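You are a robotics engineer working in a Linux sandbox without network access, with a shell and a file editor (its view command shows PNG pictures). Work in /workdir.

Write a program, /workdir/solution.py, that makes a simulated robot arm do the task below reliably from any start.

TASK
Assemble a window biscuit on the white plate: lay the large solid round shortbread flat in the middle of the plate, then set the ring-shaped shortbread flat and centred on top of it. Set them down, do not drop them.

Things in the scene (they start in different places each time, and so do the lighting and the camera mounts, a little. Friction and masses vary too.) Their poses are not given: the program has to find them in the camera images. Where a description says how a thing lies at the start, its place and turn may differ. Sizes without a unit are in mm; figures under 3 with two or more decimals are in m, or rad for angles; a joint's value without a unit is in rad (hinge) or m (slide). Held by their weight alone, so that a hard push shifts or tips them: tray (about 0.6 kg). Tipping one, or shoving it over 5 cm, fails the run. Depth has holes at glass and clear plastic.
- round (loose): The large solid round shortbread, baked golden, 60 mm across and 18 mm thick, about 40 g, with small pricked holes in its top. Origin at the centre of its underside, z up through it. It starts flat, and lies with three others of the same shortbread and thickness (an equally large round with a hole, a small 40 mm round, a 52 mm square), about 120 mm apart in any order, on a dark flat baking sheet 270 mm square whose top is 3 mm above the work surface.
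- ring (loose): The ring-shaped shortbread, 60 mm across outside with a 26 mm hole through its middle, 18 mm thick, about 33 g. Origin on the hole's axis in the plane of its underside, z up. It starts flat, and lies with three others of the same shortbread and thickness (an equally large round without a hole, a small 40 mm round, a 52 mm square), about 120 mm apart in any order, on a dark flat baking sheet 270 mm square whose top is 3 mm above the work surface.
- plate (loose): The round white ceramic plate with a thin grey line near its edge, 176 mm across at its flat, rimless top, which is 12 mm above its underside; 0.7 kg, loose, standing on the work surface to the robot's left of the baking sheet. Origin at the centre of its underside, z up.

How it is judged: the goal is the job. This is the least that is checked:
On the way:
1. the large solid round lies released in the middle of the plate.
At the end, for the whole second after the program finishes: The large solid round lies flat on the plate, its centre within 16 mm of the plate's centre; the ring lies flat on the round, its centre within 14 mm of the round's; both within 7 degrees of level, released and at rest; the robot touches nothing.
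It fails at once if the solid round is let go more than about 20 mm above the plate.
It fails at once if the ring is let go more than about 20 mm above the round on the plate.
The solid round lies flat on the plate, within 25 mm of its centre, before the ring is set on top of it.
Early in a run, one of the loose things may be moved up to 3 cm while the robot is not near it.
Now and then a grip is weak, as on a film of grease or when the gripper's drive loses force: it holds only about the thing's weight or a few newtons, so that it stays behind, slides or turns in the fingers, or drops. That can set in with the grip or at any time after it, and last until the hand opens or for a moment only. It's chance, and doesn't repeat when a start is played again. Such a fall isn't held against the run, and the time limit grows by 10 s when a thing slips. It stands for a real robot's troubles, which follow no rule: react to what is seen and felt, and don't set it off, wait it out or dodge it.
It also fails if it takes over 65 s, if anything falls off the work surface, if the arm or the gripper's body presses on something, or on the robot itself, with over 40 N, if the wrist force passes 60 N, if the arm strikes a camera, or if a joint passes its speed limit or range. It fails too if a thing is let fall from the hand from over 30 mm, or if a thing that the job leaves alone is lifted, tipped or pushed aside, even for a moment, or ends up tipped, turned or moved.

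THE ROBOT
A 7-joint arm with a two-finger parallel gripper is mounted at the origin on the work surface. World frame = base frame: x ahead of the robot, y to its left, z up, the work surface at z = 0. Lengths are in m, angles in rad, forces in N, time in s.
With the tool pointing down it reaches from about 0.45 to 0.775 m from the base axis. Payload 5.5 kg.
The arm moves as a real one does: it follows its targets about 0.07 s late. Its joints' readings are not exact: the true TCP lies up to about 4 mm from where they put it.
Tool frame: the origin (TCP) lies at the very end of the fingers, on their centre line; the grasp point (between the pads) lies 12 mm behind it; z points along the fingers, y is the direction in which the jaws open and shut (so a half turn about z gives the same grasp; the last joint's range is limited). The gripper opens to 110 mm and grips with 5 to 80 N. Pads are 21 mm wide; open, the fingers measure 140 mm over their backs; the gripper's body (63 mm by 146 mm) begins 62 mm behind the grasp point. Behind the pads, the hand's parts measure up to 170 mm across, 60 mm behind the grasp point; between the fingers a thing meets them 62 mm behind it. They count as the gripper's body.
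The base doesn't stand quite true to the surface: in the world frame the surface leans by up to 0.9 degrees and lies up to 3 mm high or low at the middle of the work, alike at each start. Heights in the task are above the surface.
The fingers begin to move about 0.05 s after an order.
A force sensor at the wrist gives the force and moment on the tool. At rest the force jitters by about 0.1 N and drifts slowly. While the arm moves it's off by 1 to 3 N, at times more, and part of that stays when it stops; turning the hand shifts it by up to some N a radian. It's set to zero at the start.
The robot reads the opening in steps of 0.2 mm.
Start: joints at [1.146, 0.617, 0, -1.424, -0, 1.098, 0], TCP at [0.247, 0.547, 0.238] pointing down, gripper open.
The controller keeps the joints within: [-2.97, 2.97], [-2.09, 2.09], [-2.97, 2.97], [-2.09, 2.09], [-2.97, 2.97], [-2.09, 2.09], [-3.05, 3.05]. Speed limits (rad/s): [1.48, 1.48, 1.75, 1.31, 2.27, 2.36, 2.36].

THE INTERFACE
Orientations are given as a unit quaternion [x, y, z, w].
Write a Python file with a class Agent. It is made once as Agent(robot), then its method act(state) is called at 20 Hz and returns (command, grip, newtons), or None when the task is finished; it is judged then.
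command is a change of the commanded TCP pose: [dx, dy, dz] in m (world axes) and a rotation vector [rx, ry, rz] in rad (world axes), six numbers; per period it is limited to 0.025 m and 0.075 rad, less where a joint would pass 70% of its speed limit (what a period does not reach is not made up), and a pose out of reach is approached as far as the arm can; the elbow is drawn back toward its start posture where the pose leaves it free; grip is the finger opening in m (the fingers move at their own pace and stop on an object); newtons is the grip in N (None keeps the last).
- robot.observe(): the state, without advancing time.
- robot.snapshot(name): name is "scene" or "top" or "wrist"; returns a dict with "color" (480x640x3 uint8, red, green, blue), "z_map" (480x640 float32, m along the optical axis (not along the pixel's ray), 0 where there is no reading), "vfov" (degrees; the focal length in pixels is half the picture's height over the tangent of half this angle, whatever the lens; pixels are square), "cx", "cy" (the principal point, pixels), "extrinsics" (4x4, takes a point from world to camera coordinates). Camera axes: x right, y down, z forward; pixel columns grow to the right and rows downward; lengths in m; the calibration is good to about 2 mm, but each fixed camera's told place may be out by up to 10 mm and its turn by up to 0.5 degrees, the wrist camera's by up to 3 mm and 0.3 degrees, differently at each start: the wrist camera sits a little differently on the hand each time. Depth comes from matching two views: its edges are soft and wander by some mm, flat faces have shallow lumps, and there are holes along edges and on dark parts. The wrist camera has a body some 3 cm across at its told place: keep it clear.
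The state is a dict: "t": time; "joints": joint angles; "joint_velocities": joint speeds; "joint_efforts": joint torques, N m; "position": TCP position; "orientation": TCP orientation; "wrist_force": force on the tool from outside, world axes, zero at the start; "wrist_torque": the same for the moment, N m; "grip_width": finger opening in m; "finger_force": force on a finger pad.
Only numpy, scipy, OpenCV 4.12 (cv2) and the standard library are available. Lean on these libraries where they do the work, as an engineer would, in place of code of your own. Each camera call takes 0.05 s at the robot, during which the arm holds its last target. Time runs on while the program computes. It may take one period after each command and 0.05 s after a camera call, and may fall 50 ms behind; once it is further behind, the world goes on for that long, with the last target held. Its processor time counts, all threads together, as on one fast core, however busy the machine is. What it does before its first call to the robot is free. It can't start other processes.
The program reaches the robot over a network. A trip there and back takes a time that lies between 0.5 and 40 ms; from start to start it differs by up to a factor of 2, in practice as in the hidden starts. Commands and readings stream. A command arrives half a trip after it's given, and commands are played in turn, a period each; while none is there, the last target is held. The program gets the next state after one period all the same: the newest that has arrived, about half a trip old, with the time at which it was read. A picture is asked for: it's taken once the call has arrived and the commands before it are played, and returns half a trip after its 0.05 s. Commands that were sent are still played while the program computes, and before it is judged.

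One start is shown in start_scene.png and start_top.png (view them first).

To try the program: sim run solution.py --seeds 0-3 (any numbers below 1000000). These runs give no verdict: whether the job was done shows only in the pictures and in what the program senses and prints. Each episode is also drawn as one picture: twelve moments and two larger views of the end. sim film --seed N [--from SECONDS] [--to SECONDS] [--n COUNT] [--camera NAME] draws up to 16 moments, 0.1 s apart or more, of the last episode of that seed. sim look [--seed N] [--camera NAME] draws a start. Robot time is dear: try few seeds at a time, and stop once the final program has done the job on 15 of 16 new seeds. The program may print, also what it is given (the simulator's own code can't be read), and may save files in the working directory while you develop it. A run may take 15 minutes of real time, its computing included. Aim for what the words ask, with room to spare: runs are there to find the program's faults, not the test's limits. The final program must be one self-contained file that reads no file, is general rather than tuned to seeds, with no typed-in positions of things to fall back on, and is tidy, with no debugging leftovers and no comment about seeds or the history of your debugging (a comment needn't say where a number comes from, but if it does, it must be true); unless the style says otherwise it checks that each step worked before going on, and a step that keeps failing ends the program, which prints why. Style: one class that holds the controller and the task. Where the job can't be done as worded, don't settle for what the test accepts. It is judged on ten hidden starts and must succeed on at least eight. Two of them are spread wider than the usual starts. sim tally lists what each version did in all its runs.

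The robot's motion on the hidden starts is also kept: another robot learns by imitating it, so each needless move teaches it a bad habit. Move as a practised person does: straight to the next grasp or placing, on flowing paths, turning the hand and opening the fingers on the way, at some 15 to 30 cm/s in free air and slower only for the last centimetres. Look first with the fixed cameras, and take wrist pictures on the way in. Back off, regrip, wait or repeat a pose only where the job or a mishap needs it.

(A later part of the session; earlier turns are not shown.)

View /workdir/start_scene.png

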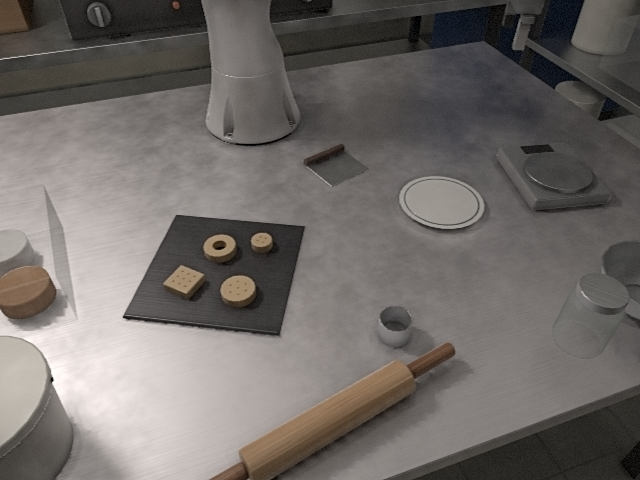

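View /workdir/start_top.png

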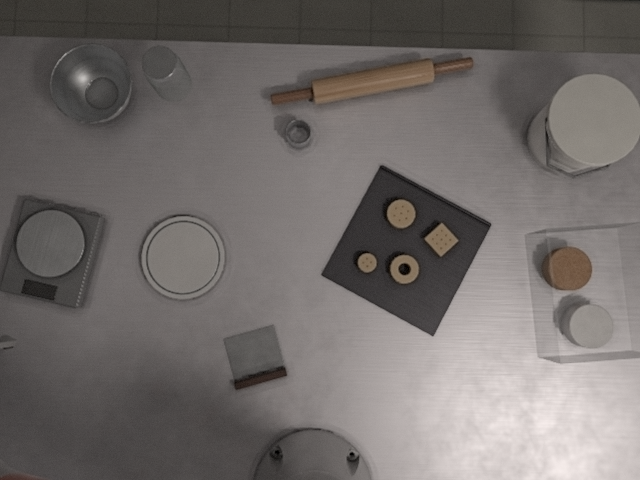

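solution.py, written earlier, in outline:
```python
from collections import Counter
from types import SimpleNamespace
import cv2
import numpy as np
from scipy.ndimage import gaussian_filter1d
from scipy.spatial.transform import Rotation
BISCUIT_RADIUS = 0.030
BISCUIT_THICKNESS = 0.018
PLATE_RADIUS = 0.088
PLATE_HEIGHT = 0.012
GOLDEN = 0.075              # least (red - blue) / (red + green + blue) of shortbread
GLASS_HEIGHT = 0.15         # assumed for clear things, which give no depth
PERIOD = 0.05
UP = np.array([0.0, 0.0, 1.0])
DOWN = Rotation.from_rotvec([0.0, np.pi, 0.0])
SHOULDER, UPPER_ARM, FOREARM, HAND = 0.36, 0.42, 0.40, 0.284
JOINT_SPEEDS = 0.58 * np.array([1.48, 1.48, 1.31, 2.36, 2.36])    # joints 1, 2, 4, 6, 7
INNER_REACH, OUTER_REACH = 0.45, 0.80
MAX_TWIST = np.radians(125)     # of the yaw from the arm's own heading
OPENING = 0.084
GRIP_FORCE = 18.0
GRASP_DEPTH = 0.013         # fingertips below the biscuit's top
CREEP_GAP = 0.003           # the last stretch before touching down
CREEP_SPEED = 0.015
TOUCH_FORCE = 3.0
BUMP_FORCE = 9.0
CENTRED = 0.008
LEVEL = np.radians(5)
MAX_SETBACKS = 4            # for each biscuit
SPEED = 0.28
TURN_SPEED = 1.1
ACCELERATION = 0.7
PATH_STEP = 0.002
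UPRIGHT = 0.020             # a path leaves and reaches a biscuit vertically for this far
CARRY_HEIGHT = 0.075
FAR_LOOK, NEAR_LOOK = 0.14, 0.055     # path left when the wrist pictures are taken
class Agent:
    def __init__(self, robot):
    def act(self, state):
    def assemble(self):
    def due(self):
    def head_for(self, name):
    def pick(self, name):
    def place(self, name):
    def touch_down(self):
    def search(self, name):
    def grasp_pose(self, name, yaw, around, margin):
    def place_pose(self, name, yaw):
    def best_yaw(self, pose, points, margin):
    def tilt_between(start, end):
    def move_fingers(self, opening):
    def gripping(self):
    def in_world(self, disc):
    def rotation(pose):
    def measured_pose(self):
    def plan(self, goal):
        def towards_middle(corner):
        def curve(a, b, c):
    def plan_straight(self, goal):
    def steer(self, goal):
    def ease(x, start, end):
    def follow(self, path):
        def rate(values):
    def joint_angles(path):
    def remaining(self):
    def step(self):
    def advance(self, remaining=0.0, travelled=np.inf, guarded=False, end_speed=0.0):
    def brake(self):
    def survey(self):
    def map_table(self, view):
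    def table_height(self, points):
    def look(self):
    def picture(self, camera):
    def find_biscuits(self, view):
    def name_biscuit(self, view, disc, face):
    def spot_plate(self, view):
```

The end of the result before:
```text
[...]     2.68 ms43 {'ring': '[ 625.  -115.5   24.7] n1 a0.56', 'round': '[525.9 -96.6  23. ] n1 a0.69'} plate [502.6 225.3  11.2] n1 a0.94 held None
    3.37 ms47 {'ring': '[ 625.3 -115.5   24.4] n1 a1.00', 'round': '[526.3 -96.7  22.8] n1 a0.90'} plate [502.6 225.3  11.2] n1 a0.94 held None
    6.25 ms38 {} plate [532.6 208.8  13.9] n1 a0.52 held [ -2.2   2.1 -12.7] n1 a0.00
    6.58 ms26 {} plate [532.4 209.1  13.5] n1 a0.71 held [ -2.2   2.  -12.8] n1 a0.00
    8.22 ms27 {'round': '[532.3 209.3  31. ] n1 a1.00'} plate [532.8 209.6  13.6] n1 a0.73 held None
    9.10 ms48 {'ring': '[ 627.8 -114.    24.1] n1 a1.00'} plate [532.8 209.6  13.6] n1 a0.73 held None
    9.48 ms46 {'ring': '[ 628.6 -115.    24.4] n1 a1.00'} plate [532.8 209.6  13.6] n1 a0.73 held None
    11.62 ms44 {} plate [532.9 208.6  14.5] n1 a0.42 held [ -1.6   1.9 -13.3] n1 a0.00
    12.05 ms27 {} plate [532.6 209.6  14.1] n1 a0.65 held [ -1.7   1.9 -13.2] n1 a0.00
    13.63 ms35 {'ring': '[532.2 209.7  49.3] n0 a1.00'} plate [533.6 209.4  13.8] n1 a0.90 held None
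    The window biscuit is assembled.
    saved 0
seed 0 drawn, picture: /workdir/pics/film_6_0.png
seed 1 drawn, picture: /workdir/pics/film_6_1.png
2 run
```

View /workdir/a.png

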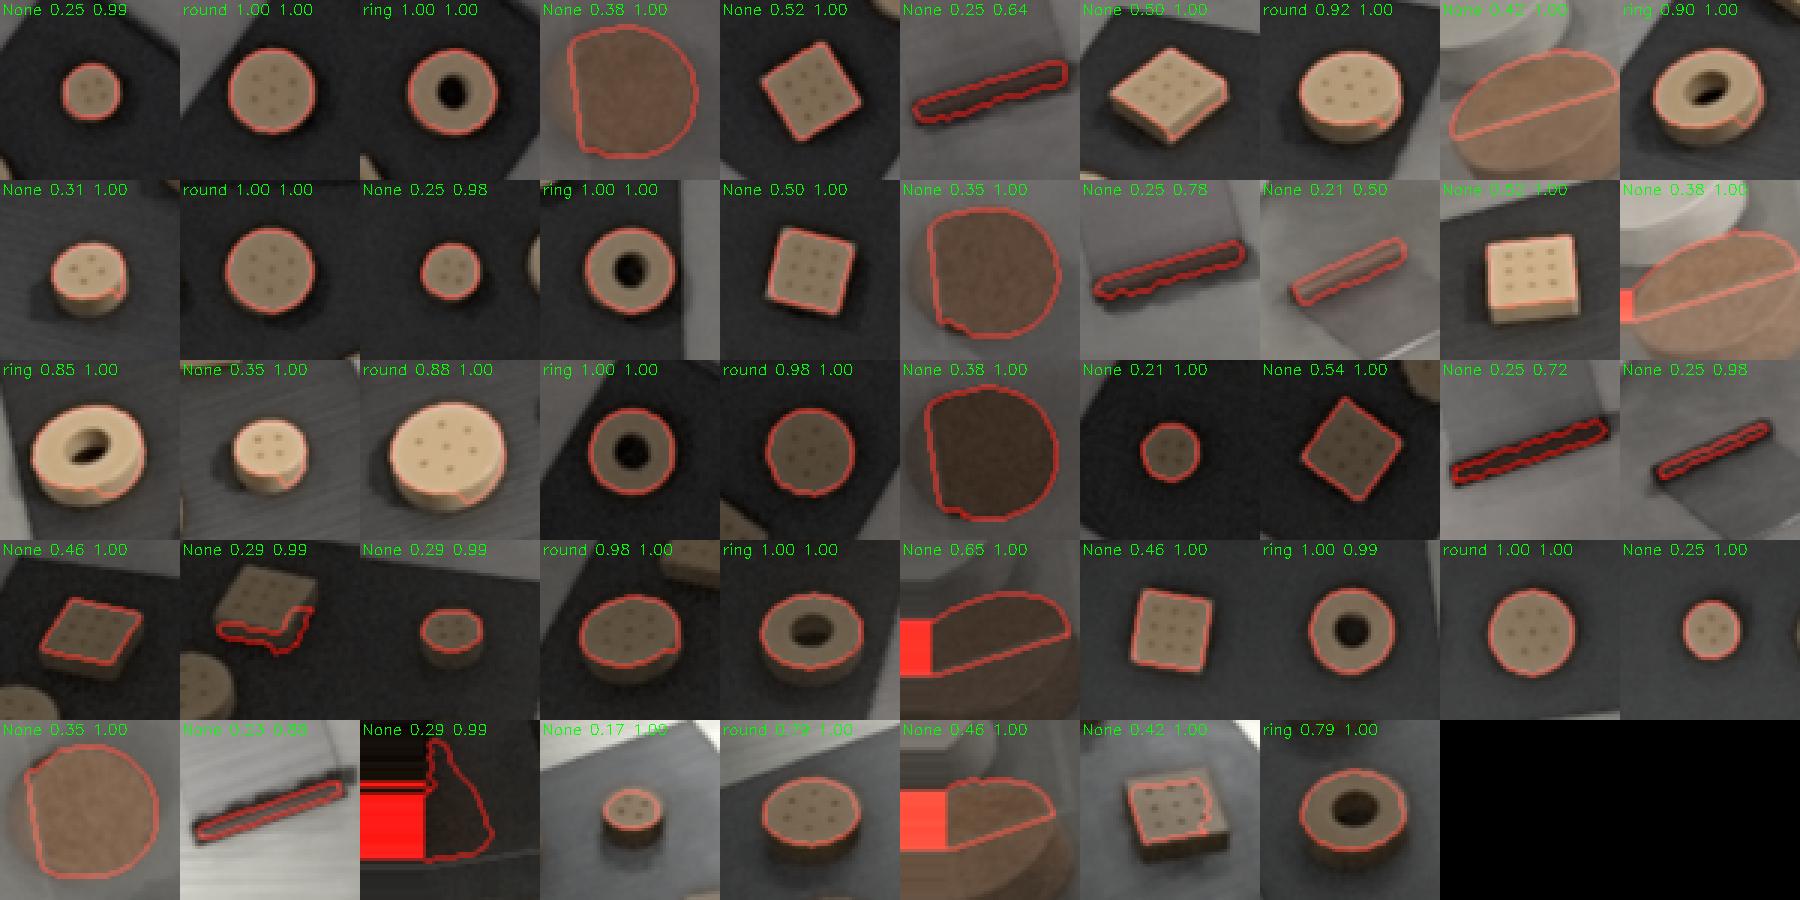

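```bash
cd /workdir; cat > tr.py <<'E'
import pickle,sys,numpy as np,cv2
np.set_printoptions(precision=1,suppress=True,linewidth=200)
shots,log=pickle.load(open('data/r%s.pkl'%sys.argv[1],'rb'))
W=[d['color'][:,:,::-1].copy() for n,t,d,*_ in shots[1:] if n=='wrist']
W=[cv2.resize(w,(400,300)) for w in W]
while len(W)%5: W.append(W[0]*0)
cv2.imwrite('a.png',np.vstack([np.hstack(W[i:i+5]) for i in range(0,len(W),5)]))
for a,b in zip(sys.argv[2::2],sys.argv[3::2]):
  for st,p,g in log:
    if float(a)<=st['t']<=float(b): print('%.2f'%st['t'],p[:3]*1e3,'%.0f'%np.degrees(p[3]),(st['position']-p[:3])*1e3,'F',st['wrist_force'],'w%.1f f%.1f'%(st['grip_width']*1e3,st['finger_force']))
  print()
E
python3 tr.py 0 3.2 8.3 11.9 15.5
```

View /workdir/a.png

View /workdir/pics/film_6_1.png

```text
3.22 [519.8 -85.2  70. ] 37 [-5.4 10.7 13. ] F [ 0.5  0.3 -0.3] w84.1 f0.0
3.27 [521.4 -88.4  64.6] 33 [-5.   9.9 14.2] F [-0.1  0.1 -0.1] w84.1 f0.0
3.32 [522.9 -91.2  58.4] 30 [-4.7  9.1 15.8] F [-0.2  0.  -0. ] w84.1 f0.0
3.37 [523.5 -92.2  55.9] 28 [-3.4  6.7 13.4] F [-0.6 -0.1  0. ] w84.1 f0.0
3.50 [523.8 -92.8  54.1] 25 [-1.2  1.7  4.5] F [ 0.1 -0.2 -2.1] w84.1 f0.0
3.55 [524.1 -93.3  52.6] 21 [-1.1  1.8  4.9] F [-0.1  1.   0.7] w84.1 f0.0
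3.60 [524.3 -93.7  51.4] 18 [-0.8  1.4  4.4] F [ 0.  -0.3 -0.8] w84.1 f0.0
3.65 [524.5 -94.   50.2] 15 [-0.7  1.1  3.8] F [-0.3  0.1 -0.8] w84.1 f0.0
3.70 [524.7 -94.3  49.1] 12 [-0.6  1.   3.4] F [-0.3 -0.2 -0.9] w84.1 f0.0
3.75 [524.9 -94.6  48. ] 9 [-0.6  0.9  3.3] F [ 0.7  0.4 -0.3] w84.1 f0.0
3.80 [525.  -94.8  47. ] 5 [-0.5  0.8  3.1] F [ 0.3  0.2 -0.1] w84.1 f0.0
3.85 [525.1 -95.1  45.9] 2 [-0.5  0.7  3. ] F [ 0.1  0.3 -0.3] w84.1 f0.0
3.90 [525.3 -95.3  44.9] -1 [-0.4  0.7  3. ] F [-0.9  0.2 -0.1] w84.1 f0.0
3.95 [525.4 -95.5  43.9] -4 [-0.4  0.6  3. ] F [-1.2 -0.1 -1.2] w84.1 f0.0
4.00 [525.5 -95.6  42.8] -7 [-0.4  0.6  3. ] F [-0.5  0.5 -0.6] w84.1 f0.0
4.05 [525.7 -95.8  41.7] -10 [-0.4  0.5  3.1] F [-0.3  0.6  0.2] w84.1 f0.0
4.10 [525.8 -96.   40.5] -14 [-0.4  0.5  3.3] F [-0.6  0.3 -0.2] w84.1 f0.0
4.15 [525.9 -96.2  39.3] -17 [-0.3  0.5  3.4] F [-0.3  0.1  0.5] w84.1 f0.0
4.20 [526.  -96.3  37.9] -20 [-0.3  0.5  3.6] F [-0.7 -0.3  0.1] w84.1 f0.0
4.25 [526.1 -96.4  36.5] -23 [-0.3  0.4  3.9] F [-0.6 -0.3 -0.1] w84.1 f0.0
4.30 [526.2 -96.6  34.7] -26 [-0.3  0.4  4.4] F [0.  0.3 0. ] w84.1 f0.0
4.35 [526.3 -96.7  32.1] -29 [-0.3  0.4  5.7] F [-0.4  0.3  0.3] w84.1 f0.0
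4.40 [526.3 -96.7  26.8] -30 [-0.2  0.3  9.4] F [-0.6  0.4  1. ] w84.1 f0.0
4.45 [526.3 -96.7  22.4] -30 [-0.1  0.2 11.9] F [-0.8 -0.   1.1] w84.1 f0.0
4.50 [526.3 -96.7  18.9] -30 [ 0.1  0.  12.2] F [-0.1  0.3  2.3] w84.1 f0.0
4.55 [526.3 -96.7  16.1] -30 [ 0.1  0.  10.5] F [0.3 0.7 0.4] w84.1 f0.0
4.60 [526.3 -96.7  13.8] -30 [0.  0.  8.4] F [-0.3  0.1 -0.1] w84.1 f0.0
4.65 [526.3 -96.7  12. ] -30 [-0.1  0.   6.7] F [-0.2 -0.1 -0.3] w84.1 f0.0
4.70 [526.3 -96.7  10.6] -30 [-0.1  0.   5.3] F [-0.4 -0.  -0.8] w84.1 f0.0
4.75 [526.3 -96.7   9.8] -30 [-0.1  0.   3.9] F [-0.3  0.6  0.1] w84.1 f0.0
4.80 [526.3 -96.7   9.8] -30 [-0.1  0.   2.1] F [-0.2  0.6  0.1] w84.1 f0.0
4.85 [526.3 -96.7   9.8] -30 [-0.1  0.   0.8] F [-0.2  0.2 -0. ] w84.1 f0.0
4.90 [526.3 -96.7   9.8] -30 [-0.1  0.   0.1] F [-0.6  0.3 -0.1] w84.1 f0.0
4.95 [526.3 -96.7   9.8] -30 [-0.1  0.  -0. ] F [-0.5  0.   0.1] w82.4 f0.0
5.00 [526.3 -96.7   9.8] -30 [-0. -0. -0.] F [-0.6  0.   0.2] w69.8 f0.0
5.05 [526.3 -96.7   9.8] -30 [-0. -0. -0.] F [-0.6  0.3  0.6] w59.5 f18.0
5.10 [526.3 -96.7  11.6] -30 [-0.   0.  -1.8] F [-0.6  0.4  0.5] w59.5 f18.0
5.15 [526.3 -96.7  15.1] -30 [ 0.   0.  -5.2] F [-0.5  0.4  0.9] w59.5 f18.0
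5.20 [526.3 -96.7  20.3] -30 [ -0.1   0.  -10. ] F [-0.6  0.4 -1.4] w59.5 f18.0
5.25 [526.3 -96.7  27.3] -30 [ -0.2   0.  -15.1] F [-0.8  0.8 -2.3] w59.5 f18.0
5.30 [526.2 -96.1  36. ] -30 [ -0.2  -0.6 -20.2] F [-0.9  0.1 -1.5] w59.5 f18.0
5.35 [526.  -93.1  44.2] -30 [  0.1  -3.7 -23. ] F [-0.7 -0.6 -1.8] w59.5 f18.0
5.40 [525.6 -87.7  51.3] -30 [  0.4  -8.8 -22.8] F [-0.9 -0.5 -2.1] w59.5 f18.0
5.45 [525.  -79.7  57.4] -30 [  1.  -15.7 -20.7] F [-0.2 -1.4 -0.7] w59.5 f18.0
5.50 [524.3 -69.1  62.6] -30 [  1.7 -23.1 -17.9] F [-0.5 -2.1  0.2] w59.5 f18.0
5.55 [523.3 -56.2  66.8] -30 [  2.3 -30.4 -15. ] F [ 0.2 -1.9  0.6] w59.5 f18.0
5.60 [522.3 -42.5  69.6] -30 [  2.8 -35.9 -11.8] F [-0.7 -1.  -0.2] w59.5 f18.0
5.65 [521.3 -28.7  71.5] -30 [  3.  -38.9  -8.6] F [ 0.3 -1.4 -0.7] w59.5 f18.0
5.70 [520.3 -14.8  72.7] -30 [  3.2 -40.   -5.8] F [-0.9 -1.  -0.2] w59.5 f18.0
5.75 [519.2  -0.9  73.3] -30 [  3.2 -40.3  -3.6] F [-0.1  1.3 -0.3] w59.5 f18.0
5.80 [518.2  13.1  73.5] -30 [  3.2 -40.4  -1.9] F [-0.1  0.2 -0.4] w59.5 f18.0
5.85 [517.2  27.1  73.5] -30 [  3.2 -40.4  -0.8] F [-0.6  0.1 -0.4] w59.5 f18.0
5.90 [516.1  41.   73.5] -30 [  3.1 -40.4  -0.2] F [-1.2  0.8 -0.4] w59.5 f18.0
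5.95 [515.1  55.   73.5] -30 [  3.2 -40.4   0. ] F [-1.3  0.5 -1. ] w59.5 f18.0
6.00 [514.1  69.   73.5] -30 [  3.1 -40.4   0. ] F [-1.3 -0.7 -0.2] w59.5 f18.0
6.05 [513.1  82.9  73.5] -30 [  3.1 -40.4   0. ] F [-0.  -0.5  0.3] w59.5 f18.0
6.10 [512.   96.9  73.5] -30 [  3.  -40.4   0. ] F [-0.9  0.6 -0.7] w59.5 f18.0
6.15 [511.  110.8  73.5] -30 [  3.1 -40.4   0. ] F [-0.1  0.6 -0.6] w59.5 f18.0
6.20 [510.  124.8  73.4] -30 [  3.1 -40.4   0.1] F [-1.1  1.1 -0.2] w59.5 f18.0
6.25 [510.1 138.8  73.2] -30 [  1.9 -40.4   0.3] F [-0.5  1.1  0.1] w59.5 f18.0
6.38 [512.6 152.5  72.6] -30 [ -2.7 -27.6   0.8] F [-1.3  4.1 -0.7] w59.5 f18.0
6.43 [516.7 165.9  71.4] -30 [ -6.7 -36.9   1.9] F [-0.1 -7.7 -0.4] w59.5 f18.0
6.48 [521.4 178.5  69.1] -30 [-10.5 -38.5   3.9] F [-1.7 -2.3 -1. ] w59.5 f18.0
6.53 [525.1 189.2  65.6] -30 [-11.7 -35.7   6.7] F [-1.6  0.7 -0.2] w59.5 f18.0
6.58 [527.5 197.9  60.8] -30 [-10.1 -30.9  10.3] F [-1.7  0.8  1.1] w59.5 f18.0
6.72 [528.8 204.   54.9] -30 [ -4.  -14.7  10.9] F [-0.5  2.7 -1.3] w59.5 f18.0
6.77 [529.4 207.5  48. ] -30 [ -3.5 -15.7  16. ] F [-1.4 -5.2  2.3] w59.5 f18.0
6.82 [529.5 208.4  41.9] -30 [ -1.7 -10.3  18.1] F [-0.2  0.9 -0.2] w59.5 f18.0
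6.87 [529.5 208.5  36.8] -30 [-0.6 -4.5 17.3] F [0.5 2.9 0.3] w59.5 f18.0
6.92 [529.5 208.5  32.8] -30 [-0.1 -1.2 14.8] F [-0.8  2.8 -1. ] w59.5 f18.0
6.97 [529.5 208.5  29.6] -30 [-0.1 -0.  11.9] F [-0.9  1.7 -0.9] w59.5 f18.0
7.02 [529.5 208.5  27.1] -30 [-0.1  0.1  9.6] F [-0.5  0.1 -1.5] w59.5 f18.0
7.07 [529.5 208.5  25. ] -30 [-0.1  0.   7.6] F [-0.5 -0.3 -1.1] w59.5 f18.0
7.12 [529.5 208.5  23.4] -30 [-0.1 -0.   6. ] F [-1.1  0.9 -0.6] w59.5 f18.0
7.17 [529.5 208.5  22. ] -30 [-0.1 -0.   4.8] F [-0.8  0.8 -1.3] w59.5 f18.0
7.22 [529.5 208.5  21.8] -30 [-0.1 -0.   3.1] F [-0.5  0.5 -0.8] w59.5 f18.0
7.27 [529.5 208.5  21. ] -30 [-0.1 -0.   2.2] F [-0.6 -0.1 -0.8] w59.5 f18.0
7.32 [529.5 208.5  20.3] -30 [-0.1 -0.   1.9] F [-0.9  0.1 -0.8] w59.5 f18.0
7.37 [529.5 208.5  19.5] -30 [-0.1 -0.   2. ] F [-0.8  0.1  0.1] w59.5 f18.0
7.42 [529.5 208.5  18.8] -30 [-0.  -0.   2.1] F [-0.9  0.2 -0.4] w59.5 f18.0
7.47 [529.5 208.5  18. ] -30 [-0.  -0.   2.2] F [-0.8  0.2 -0.3] w59.5 f18.0
7.52 [529.5 208.5  17.3] -30 [-0.  -0.   2.2] F [-0.9  0.4 -0.1] w59.5 f18.0
7.57 [529.5 208.5  16.5] -30 [-0.  -0.   2.2] F [-0.9  0.4 -0.4] w59.5 f18.0
7.62 [529.5 208.5  18. ] -30 [-0. -0.  0.] F [-5.7 -1.6 19.7] w59.5 f18.1
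7.67 [529.5 208.5  18. ] -30 [ 0.2  0.  -0.4] F [-5.9 -2.2 28.9] w59.5 f18.1
7.72 [529.5 208.5  18. ] -30 [ 0.2  0.  -0.3] F [-2.3 -0.4 10.1] w59.5 f18.0
7.77 [529.5 208.5  18. ] -30 [ 0.1  0.  -0.1] F [-0.3  0.2  0.6] w61.2 f0.0
7.82 [529.5 208.5  19.7] -30 [ 0.1  0.  -1.7] F [-0.4  0.3  0.5] w73.2 f0.0
7.87 [529.5 208.5  23.2] -30 [ 0.   0.  -5.2] F [-0.3  0.3  0.3] w80.2 f0.0
7.92 [529.5 208.5  28.5] -30 [ -0.1  -0.  -10. ] F [-0.8  0.  -0.8] w82.6 f0.0
7.97 [529.5 208.5  35.5] -30 [ -0.2  -0.1 -15.1] F [-0.   0.2 -1.2] w83.5 f0.0
8.02 [529.8 207.5  44.1] -30 [ -0.5   0.9 -20.1] F [-0.7  0.7 -1. ] w83.9 f0.0
8.07 [530.8 204.2  50.8] -30 [ -1.5   4.2 -21.4] F [-1.4  1.3 -1.3] w83.9 f0.0
8.12 [532.5 198.3  56.5] -30 [ -3.1   9.8 -19.9] F [-0.9  1.1 -1. ] w83.9 f0.0
8.17 [535.  189.9  61.5] -30 [ -5.1  17.  -17.1] F [-0.7  1.7  0.7] w83.9 f0.0
8.22 [538.2 179.2  65.5] -30 [ -7.1  24.2 -14.3] F [-1.   2.9 -0.2] w84.1 f0.0

11.90 [541.6 172.3  84.2] -30 [ 12.9 -38.5   4.1] F [-0.6  0.5  1.1] w59.3 f18.0
11.95 [537.7 183.9  81.3] -30 [ 12.3 -36.7   6.1] F [0.2 0.2 0.5] w59.3 f18.0
12.00 [534.6 193.5  77.5] -30 [ 11.1 -32.9   8.5] F [ 0.5 -0.5 -0.2] w59.3 f18.0
12.05 [532.2 201.1  72.7] -30 [  9.3 -27.8  11. ] F [0.  1.2 0.2] w59.3 f18.0
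12.18 [530.6 206.1  67.3] -30 [  3.7 -12.5  10.3] F [-1.8  3.  -1.2] w59.3 f18.0
12.23 [529.9 208.4  61.1] -30 [  4.  -12.5  15. ] F [ 0.9 -3.6  2.8] w59.3 f18.0
12.28 [529.8 208.6  55.7] -30 [ 2.5 -7.3 16.3] F [-0.6  0.7  0.8] w59.3 f18.0
12.33 [529.8 208.6  51.4] -30 [ 1.  -2.6 15.1] F [-0.5  1.9  0.2] w59.3 f18.0
12.38 [529.8 208.6  48. ] -30 [ 0.2 -0.3 12.7] F [-0.7  2.  -1.1] w59.3 f18.0
12.43 [529.8 208.6  45.3] -30 [-0.1  0.2 10.3] F [-0.8  0.1 -0.4] w59.3 f18.0
12.48 [529.8 208.6  43.1] -30 [-0.1  0.   8.2] F [-1.   0.5 -0.9] w59.3 f18.0
12.53 [529.8 208.6  41.3] -30 [-0.1 -0.   6.5] F [-0.7  0.3 -0.6] w59.3 f18.0
12.58 [529.8 208.6  39.9] -30 [-0.1 -0.   5.2] F [-0.4  0.8 -0.7] w59.3 f18.0
12.63 [529.8 208.6  39.3] -30 [-0.1 -0.   3.6] F [-0.7  0.5 -0.1] w59.3 f18.0
12.68 [529.8 208.6  38.5] -30 [-0.1 -0.   2.6] F [-0.7  0.3 -0.1] w59.3 f18.0
12.73 [529.8 208.6  37.8] -30 [-0.1 -0.   2.2] F [-0.8  0.2 -0.3] w59.3 f18.0
12.78 [529.8 208.6  37. ] -30 [-0.1 -0.   2.1] F [-1.   0.3 -0.3] w59.3 f18.0
12.83 [529.8 208.6  36.3] -30 [-0.  -0.   2.1] F [-0.3  0.2 -0.3] w59.3 f18.0
12.88 [529.8 208.6  35.5] -30 [-0.  -0.   2.1] F [-0.4  0.3 -0.2] w59.3 f18.0
12.93 [529.8 208.6  34.8] -30 [-0.  -0.   2.2] F [-0.2  0.5 -0.2] w59.3 f18.0
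12.98 [529.8 208.6  34. ] -30 [-0.  -0.   2.2] F [-0.2 -0.1 -0.3] w59.3 f18.0
13.03 [529.8 208.6  35.6] -30 [0. 0. 0.] F [-6.5 -2.1 29.9] w59.3 f18.1
13.08 [529.8 208.6  35.6] -30 [ 0.2  0.1 -0.4] F [-2.7 -0.5 22.7] w59.1 f18.1
13.13 [529.8 208.6  35.6] -30 [ 0.3  0.1 -0.4] F [-0.6  0.   7.4] w59.1 f18.0
13.18 [529.8 208.6  35.6] -30 [ 0.1  0.  -0.1] F [-0.8  0.2  0.5] w60.8 f0.0
13.23 [529.8 208.6  37.4] -30 [ 0.1  0.  -1.7] F [-0.7  0.2  0.4] w73.0 f0.0
13.28 [529.8 208.6  40.9] -30 [ 0.   0.  -5.2] F [-0.6  0.4  0.3] w80.0 f0.0
13.33 [529.8 208.6  46.1] -30 [ -0.1  -0.  -10. ] F [-0.4  0.4 -1. ] w82.6 f0.0
13.38 [529.8 208.6  53.1] -30 [ -0.2  -0.1 -15.1] F [-0.7  0.4 -1.4] w83.5 f0.0
13.43 [529.8 208.6  61.9] -30 [ -0.2  -0.1 -20.2] F [-0.8  0.5 -1.4] w83.9 f0.0
13.48 [529.8 208.6  71.6] -30 [ -0.2  -0.1 -24.6] F [-1.  -0.  -1.3] w83.9 f0.0
13.53 [529.8 208.6  79.4] -30 [ -0.2  -0.1 -25.2] F [-0.8  0.3 -1.8] w83.9 f0.0
13.58 [529.8 208.6  85.7] -30 [ -0.1  -0.1 -22.7] F [-1.4  0.2 -0.8] w83.9 f0.0
13.63 [529.8 208.6  90.7] -30 [  0.    0.  -18.7] F [-0.1 -0.   1. ] w84.1 f0.0
13.77 [529.8 208.6  94.7] -30 [ 0.4  0.1 -9. ] F [0.2 0.5 1.1] w84.1 f0.0
13.82 [529.8 208.6  97.9] -30 [  0.    0.  -10.6] F [-0.3 -0.2 -3.2] w84.1 f0.0
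13.87 [529.8 208.6 100.4] -30 [-0.1 -0.  -9.5] F [-0.3  0.4 -0.7] w84.1 f0.0
13.92 [529.8 208.6 102.5] -30 [-0.   0.  -7.7] F [-0.6  0.4  0.3] w84.1 f0.0
13.97 [529.8 208.6 104.1] -30 [ 0.   0.1 -6.1] F [-0.7  0.8  0.6] w84.1 f0.0
14.02 [529.8 208.6 105.4] -30 [ 0.1  0.  -4.8] F [-0.3  0.1  0.1] w84.1 f0.0
14.07 [529.8 208.6 105.6] -30 [ 0.1  0.  -3. ] F [-0.8  0.1  0.5] w84.1 f0.0
14.12 [529.8 208.6 105.6] -30 [ 0.1  0.  -1.4] F [-0.4  0.3  0.2] w84.1 f0.0
```

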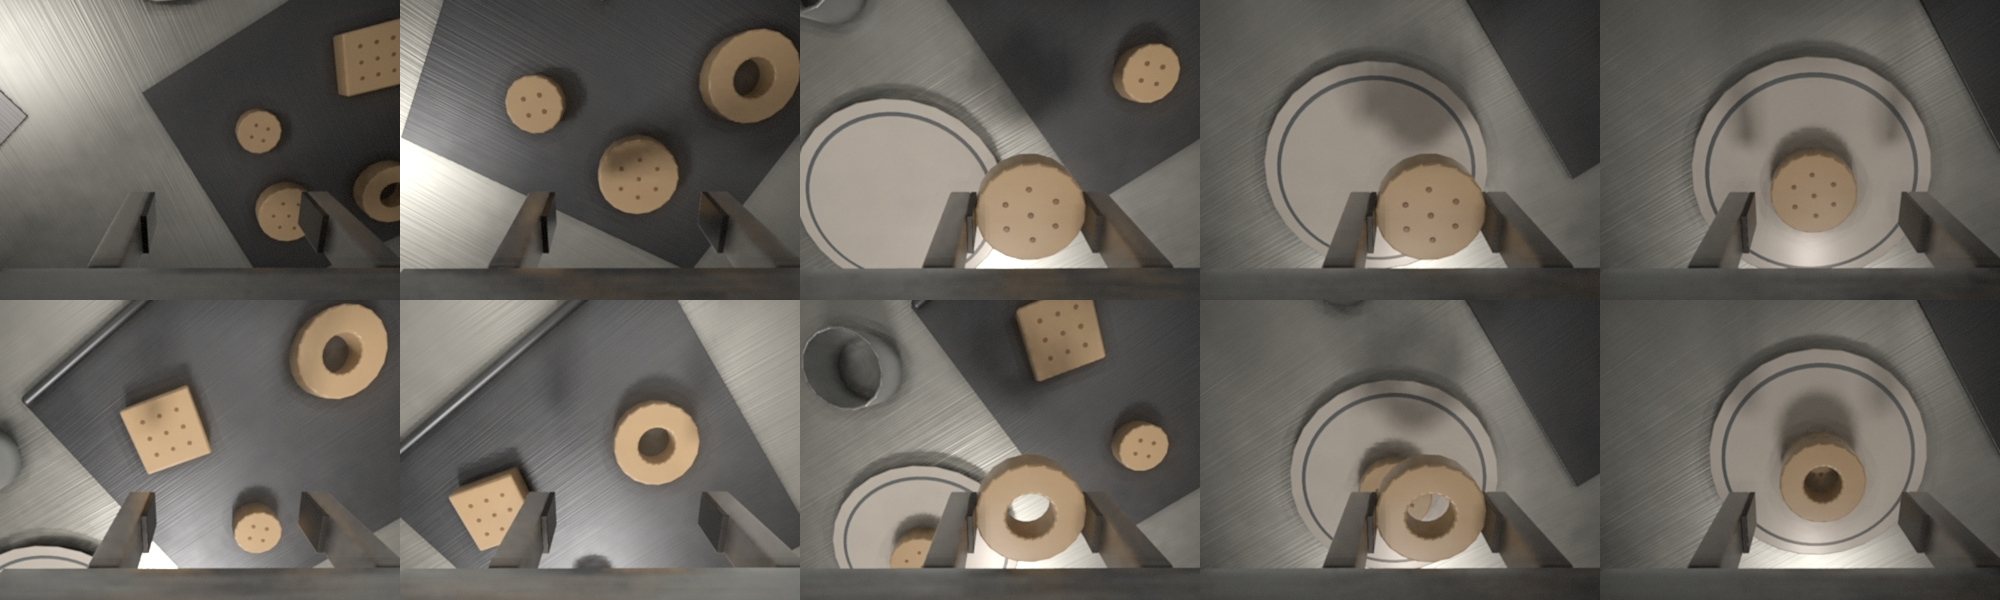

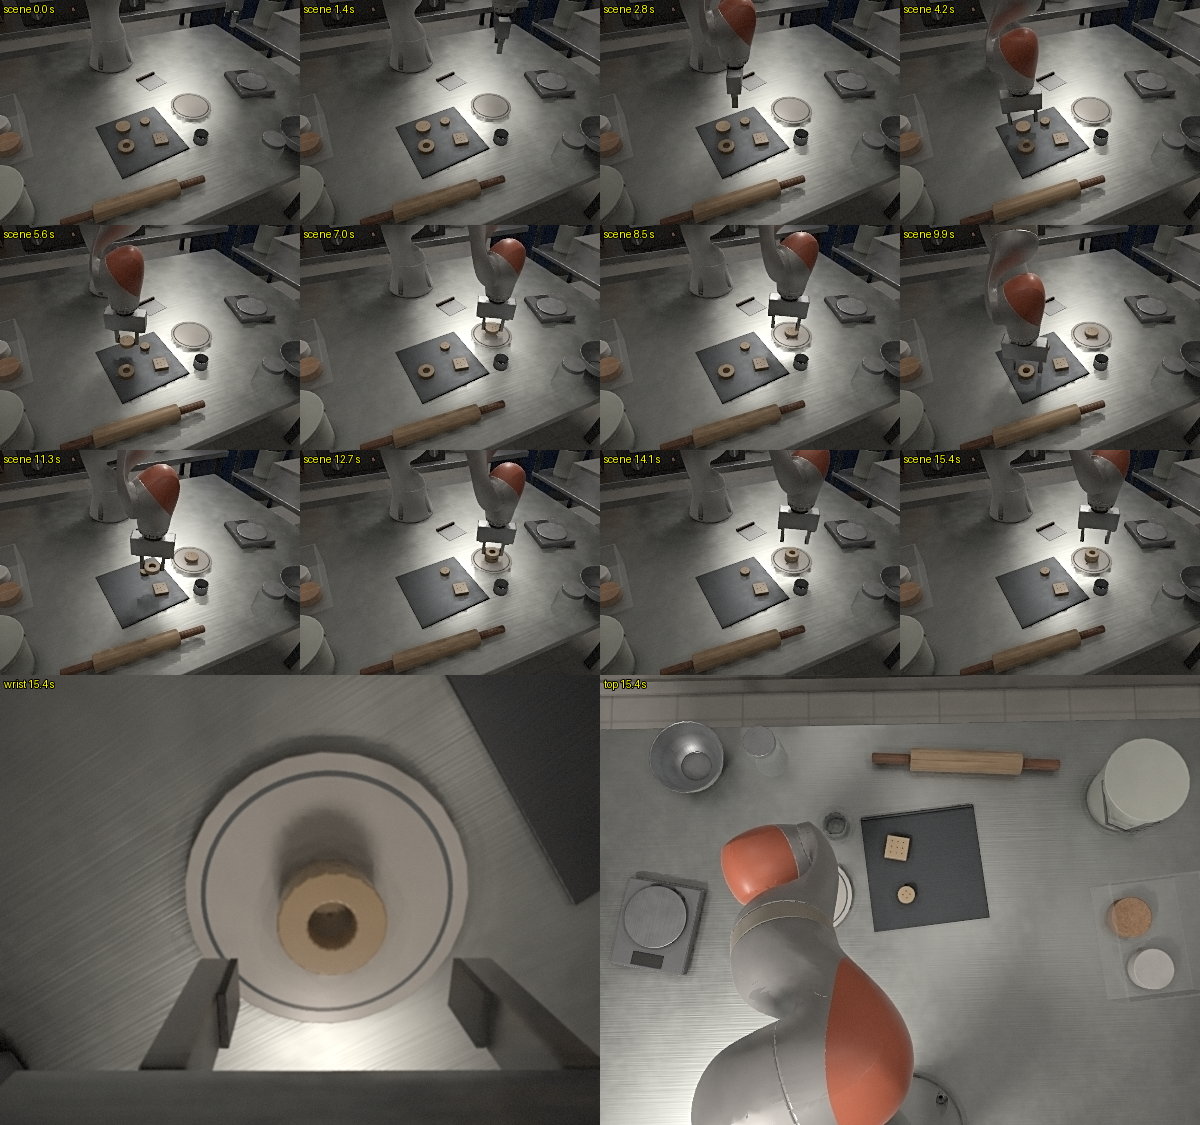

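```bash
cd /workdir; cat > off3.py <<'E'
import pickle,sys,numpy as np
from solution import *
np.set_printoptions(precision=3,suppress=True)
shots,log=pickle.load(open('data/r0.pkl','rb'))
class R:
    i=0
    def snapshot(s,n): s.i+=1; return shots[s.i-1][2]
r=R();a=Agent(r);a.act(log[0][0]);print(np.degrees(a.path[-1,3]))
ims=[]
for k in range(2):
    v=a.look();c=a.things['round'].centre;g=v.ground-c;g=g[(g[:,2]>-.012)&(np.hypot(*g[:,:2].T)<.14)]
    im=np.zeros((560,560,3),'u1')
    for p in g: cv2.circle(im,(int(280-p[1]*2000),int(280-p[0]*2000)),1,(255,255,255) if p[2]<.005 else (0,0,255),-1)
    ims.append(im);print(np.degrees(a.grasp_pose('round',a.path[-1,3],v.ground,.001)[3]))
cv2.imwrite('a.png',np.hstack(ims))
E
python3 off3.py
```

View /workdir/a.png

```text
65.66101838958684
23.661018389586847
59.66101838958685
```

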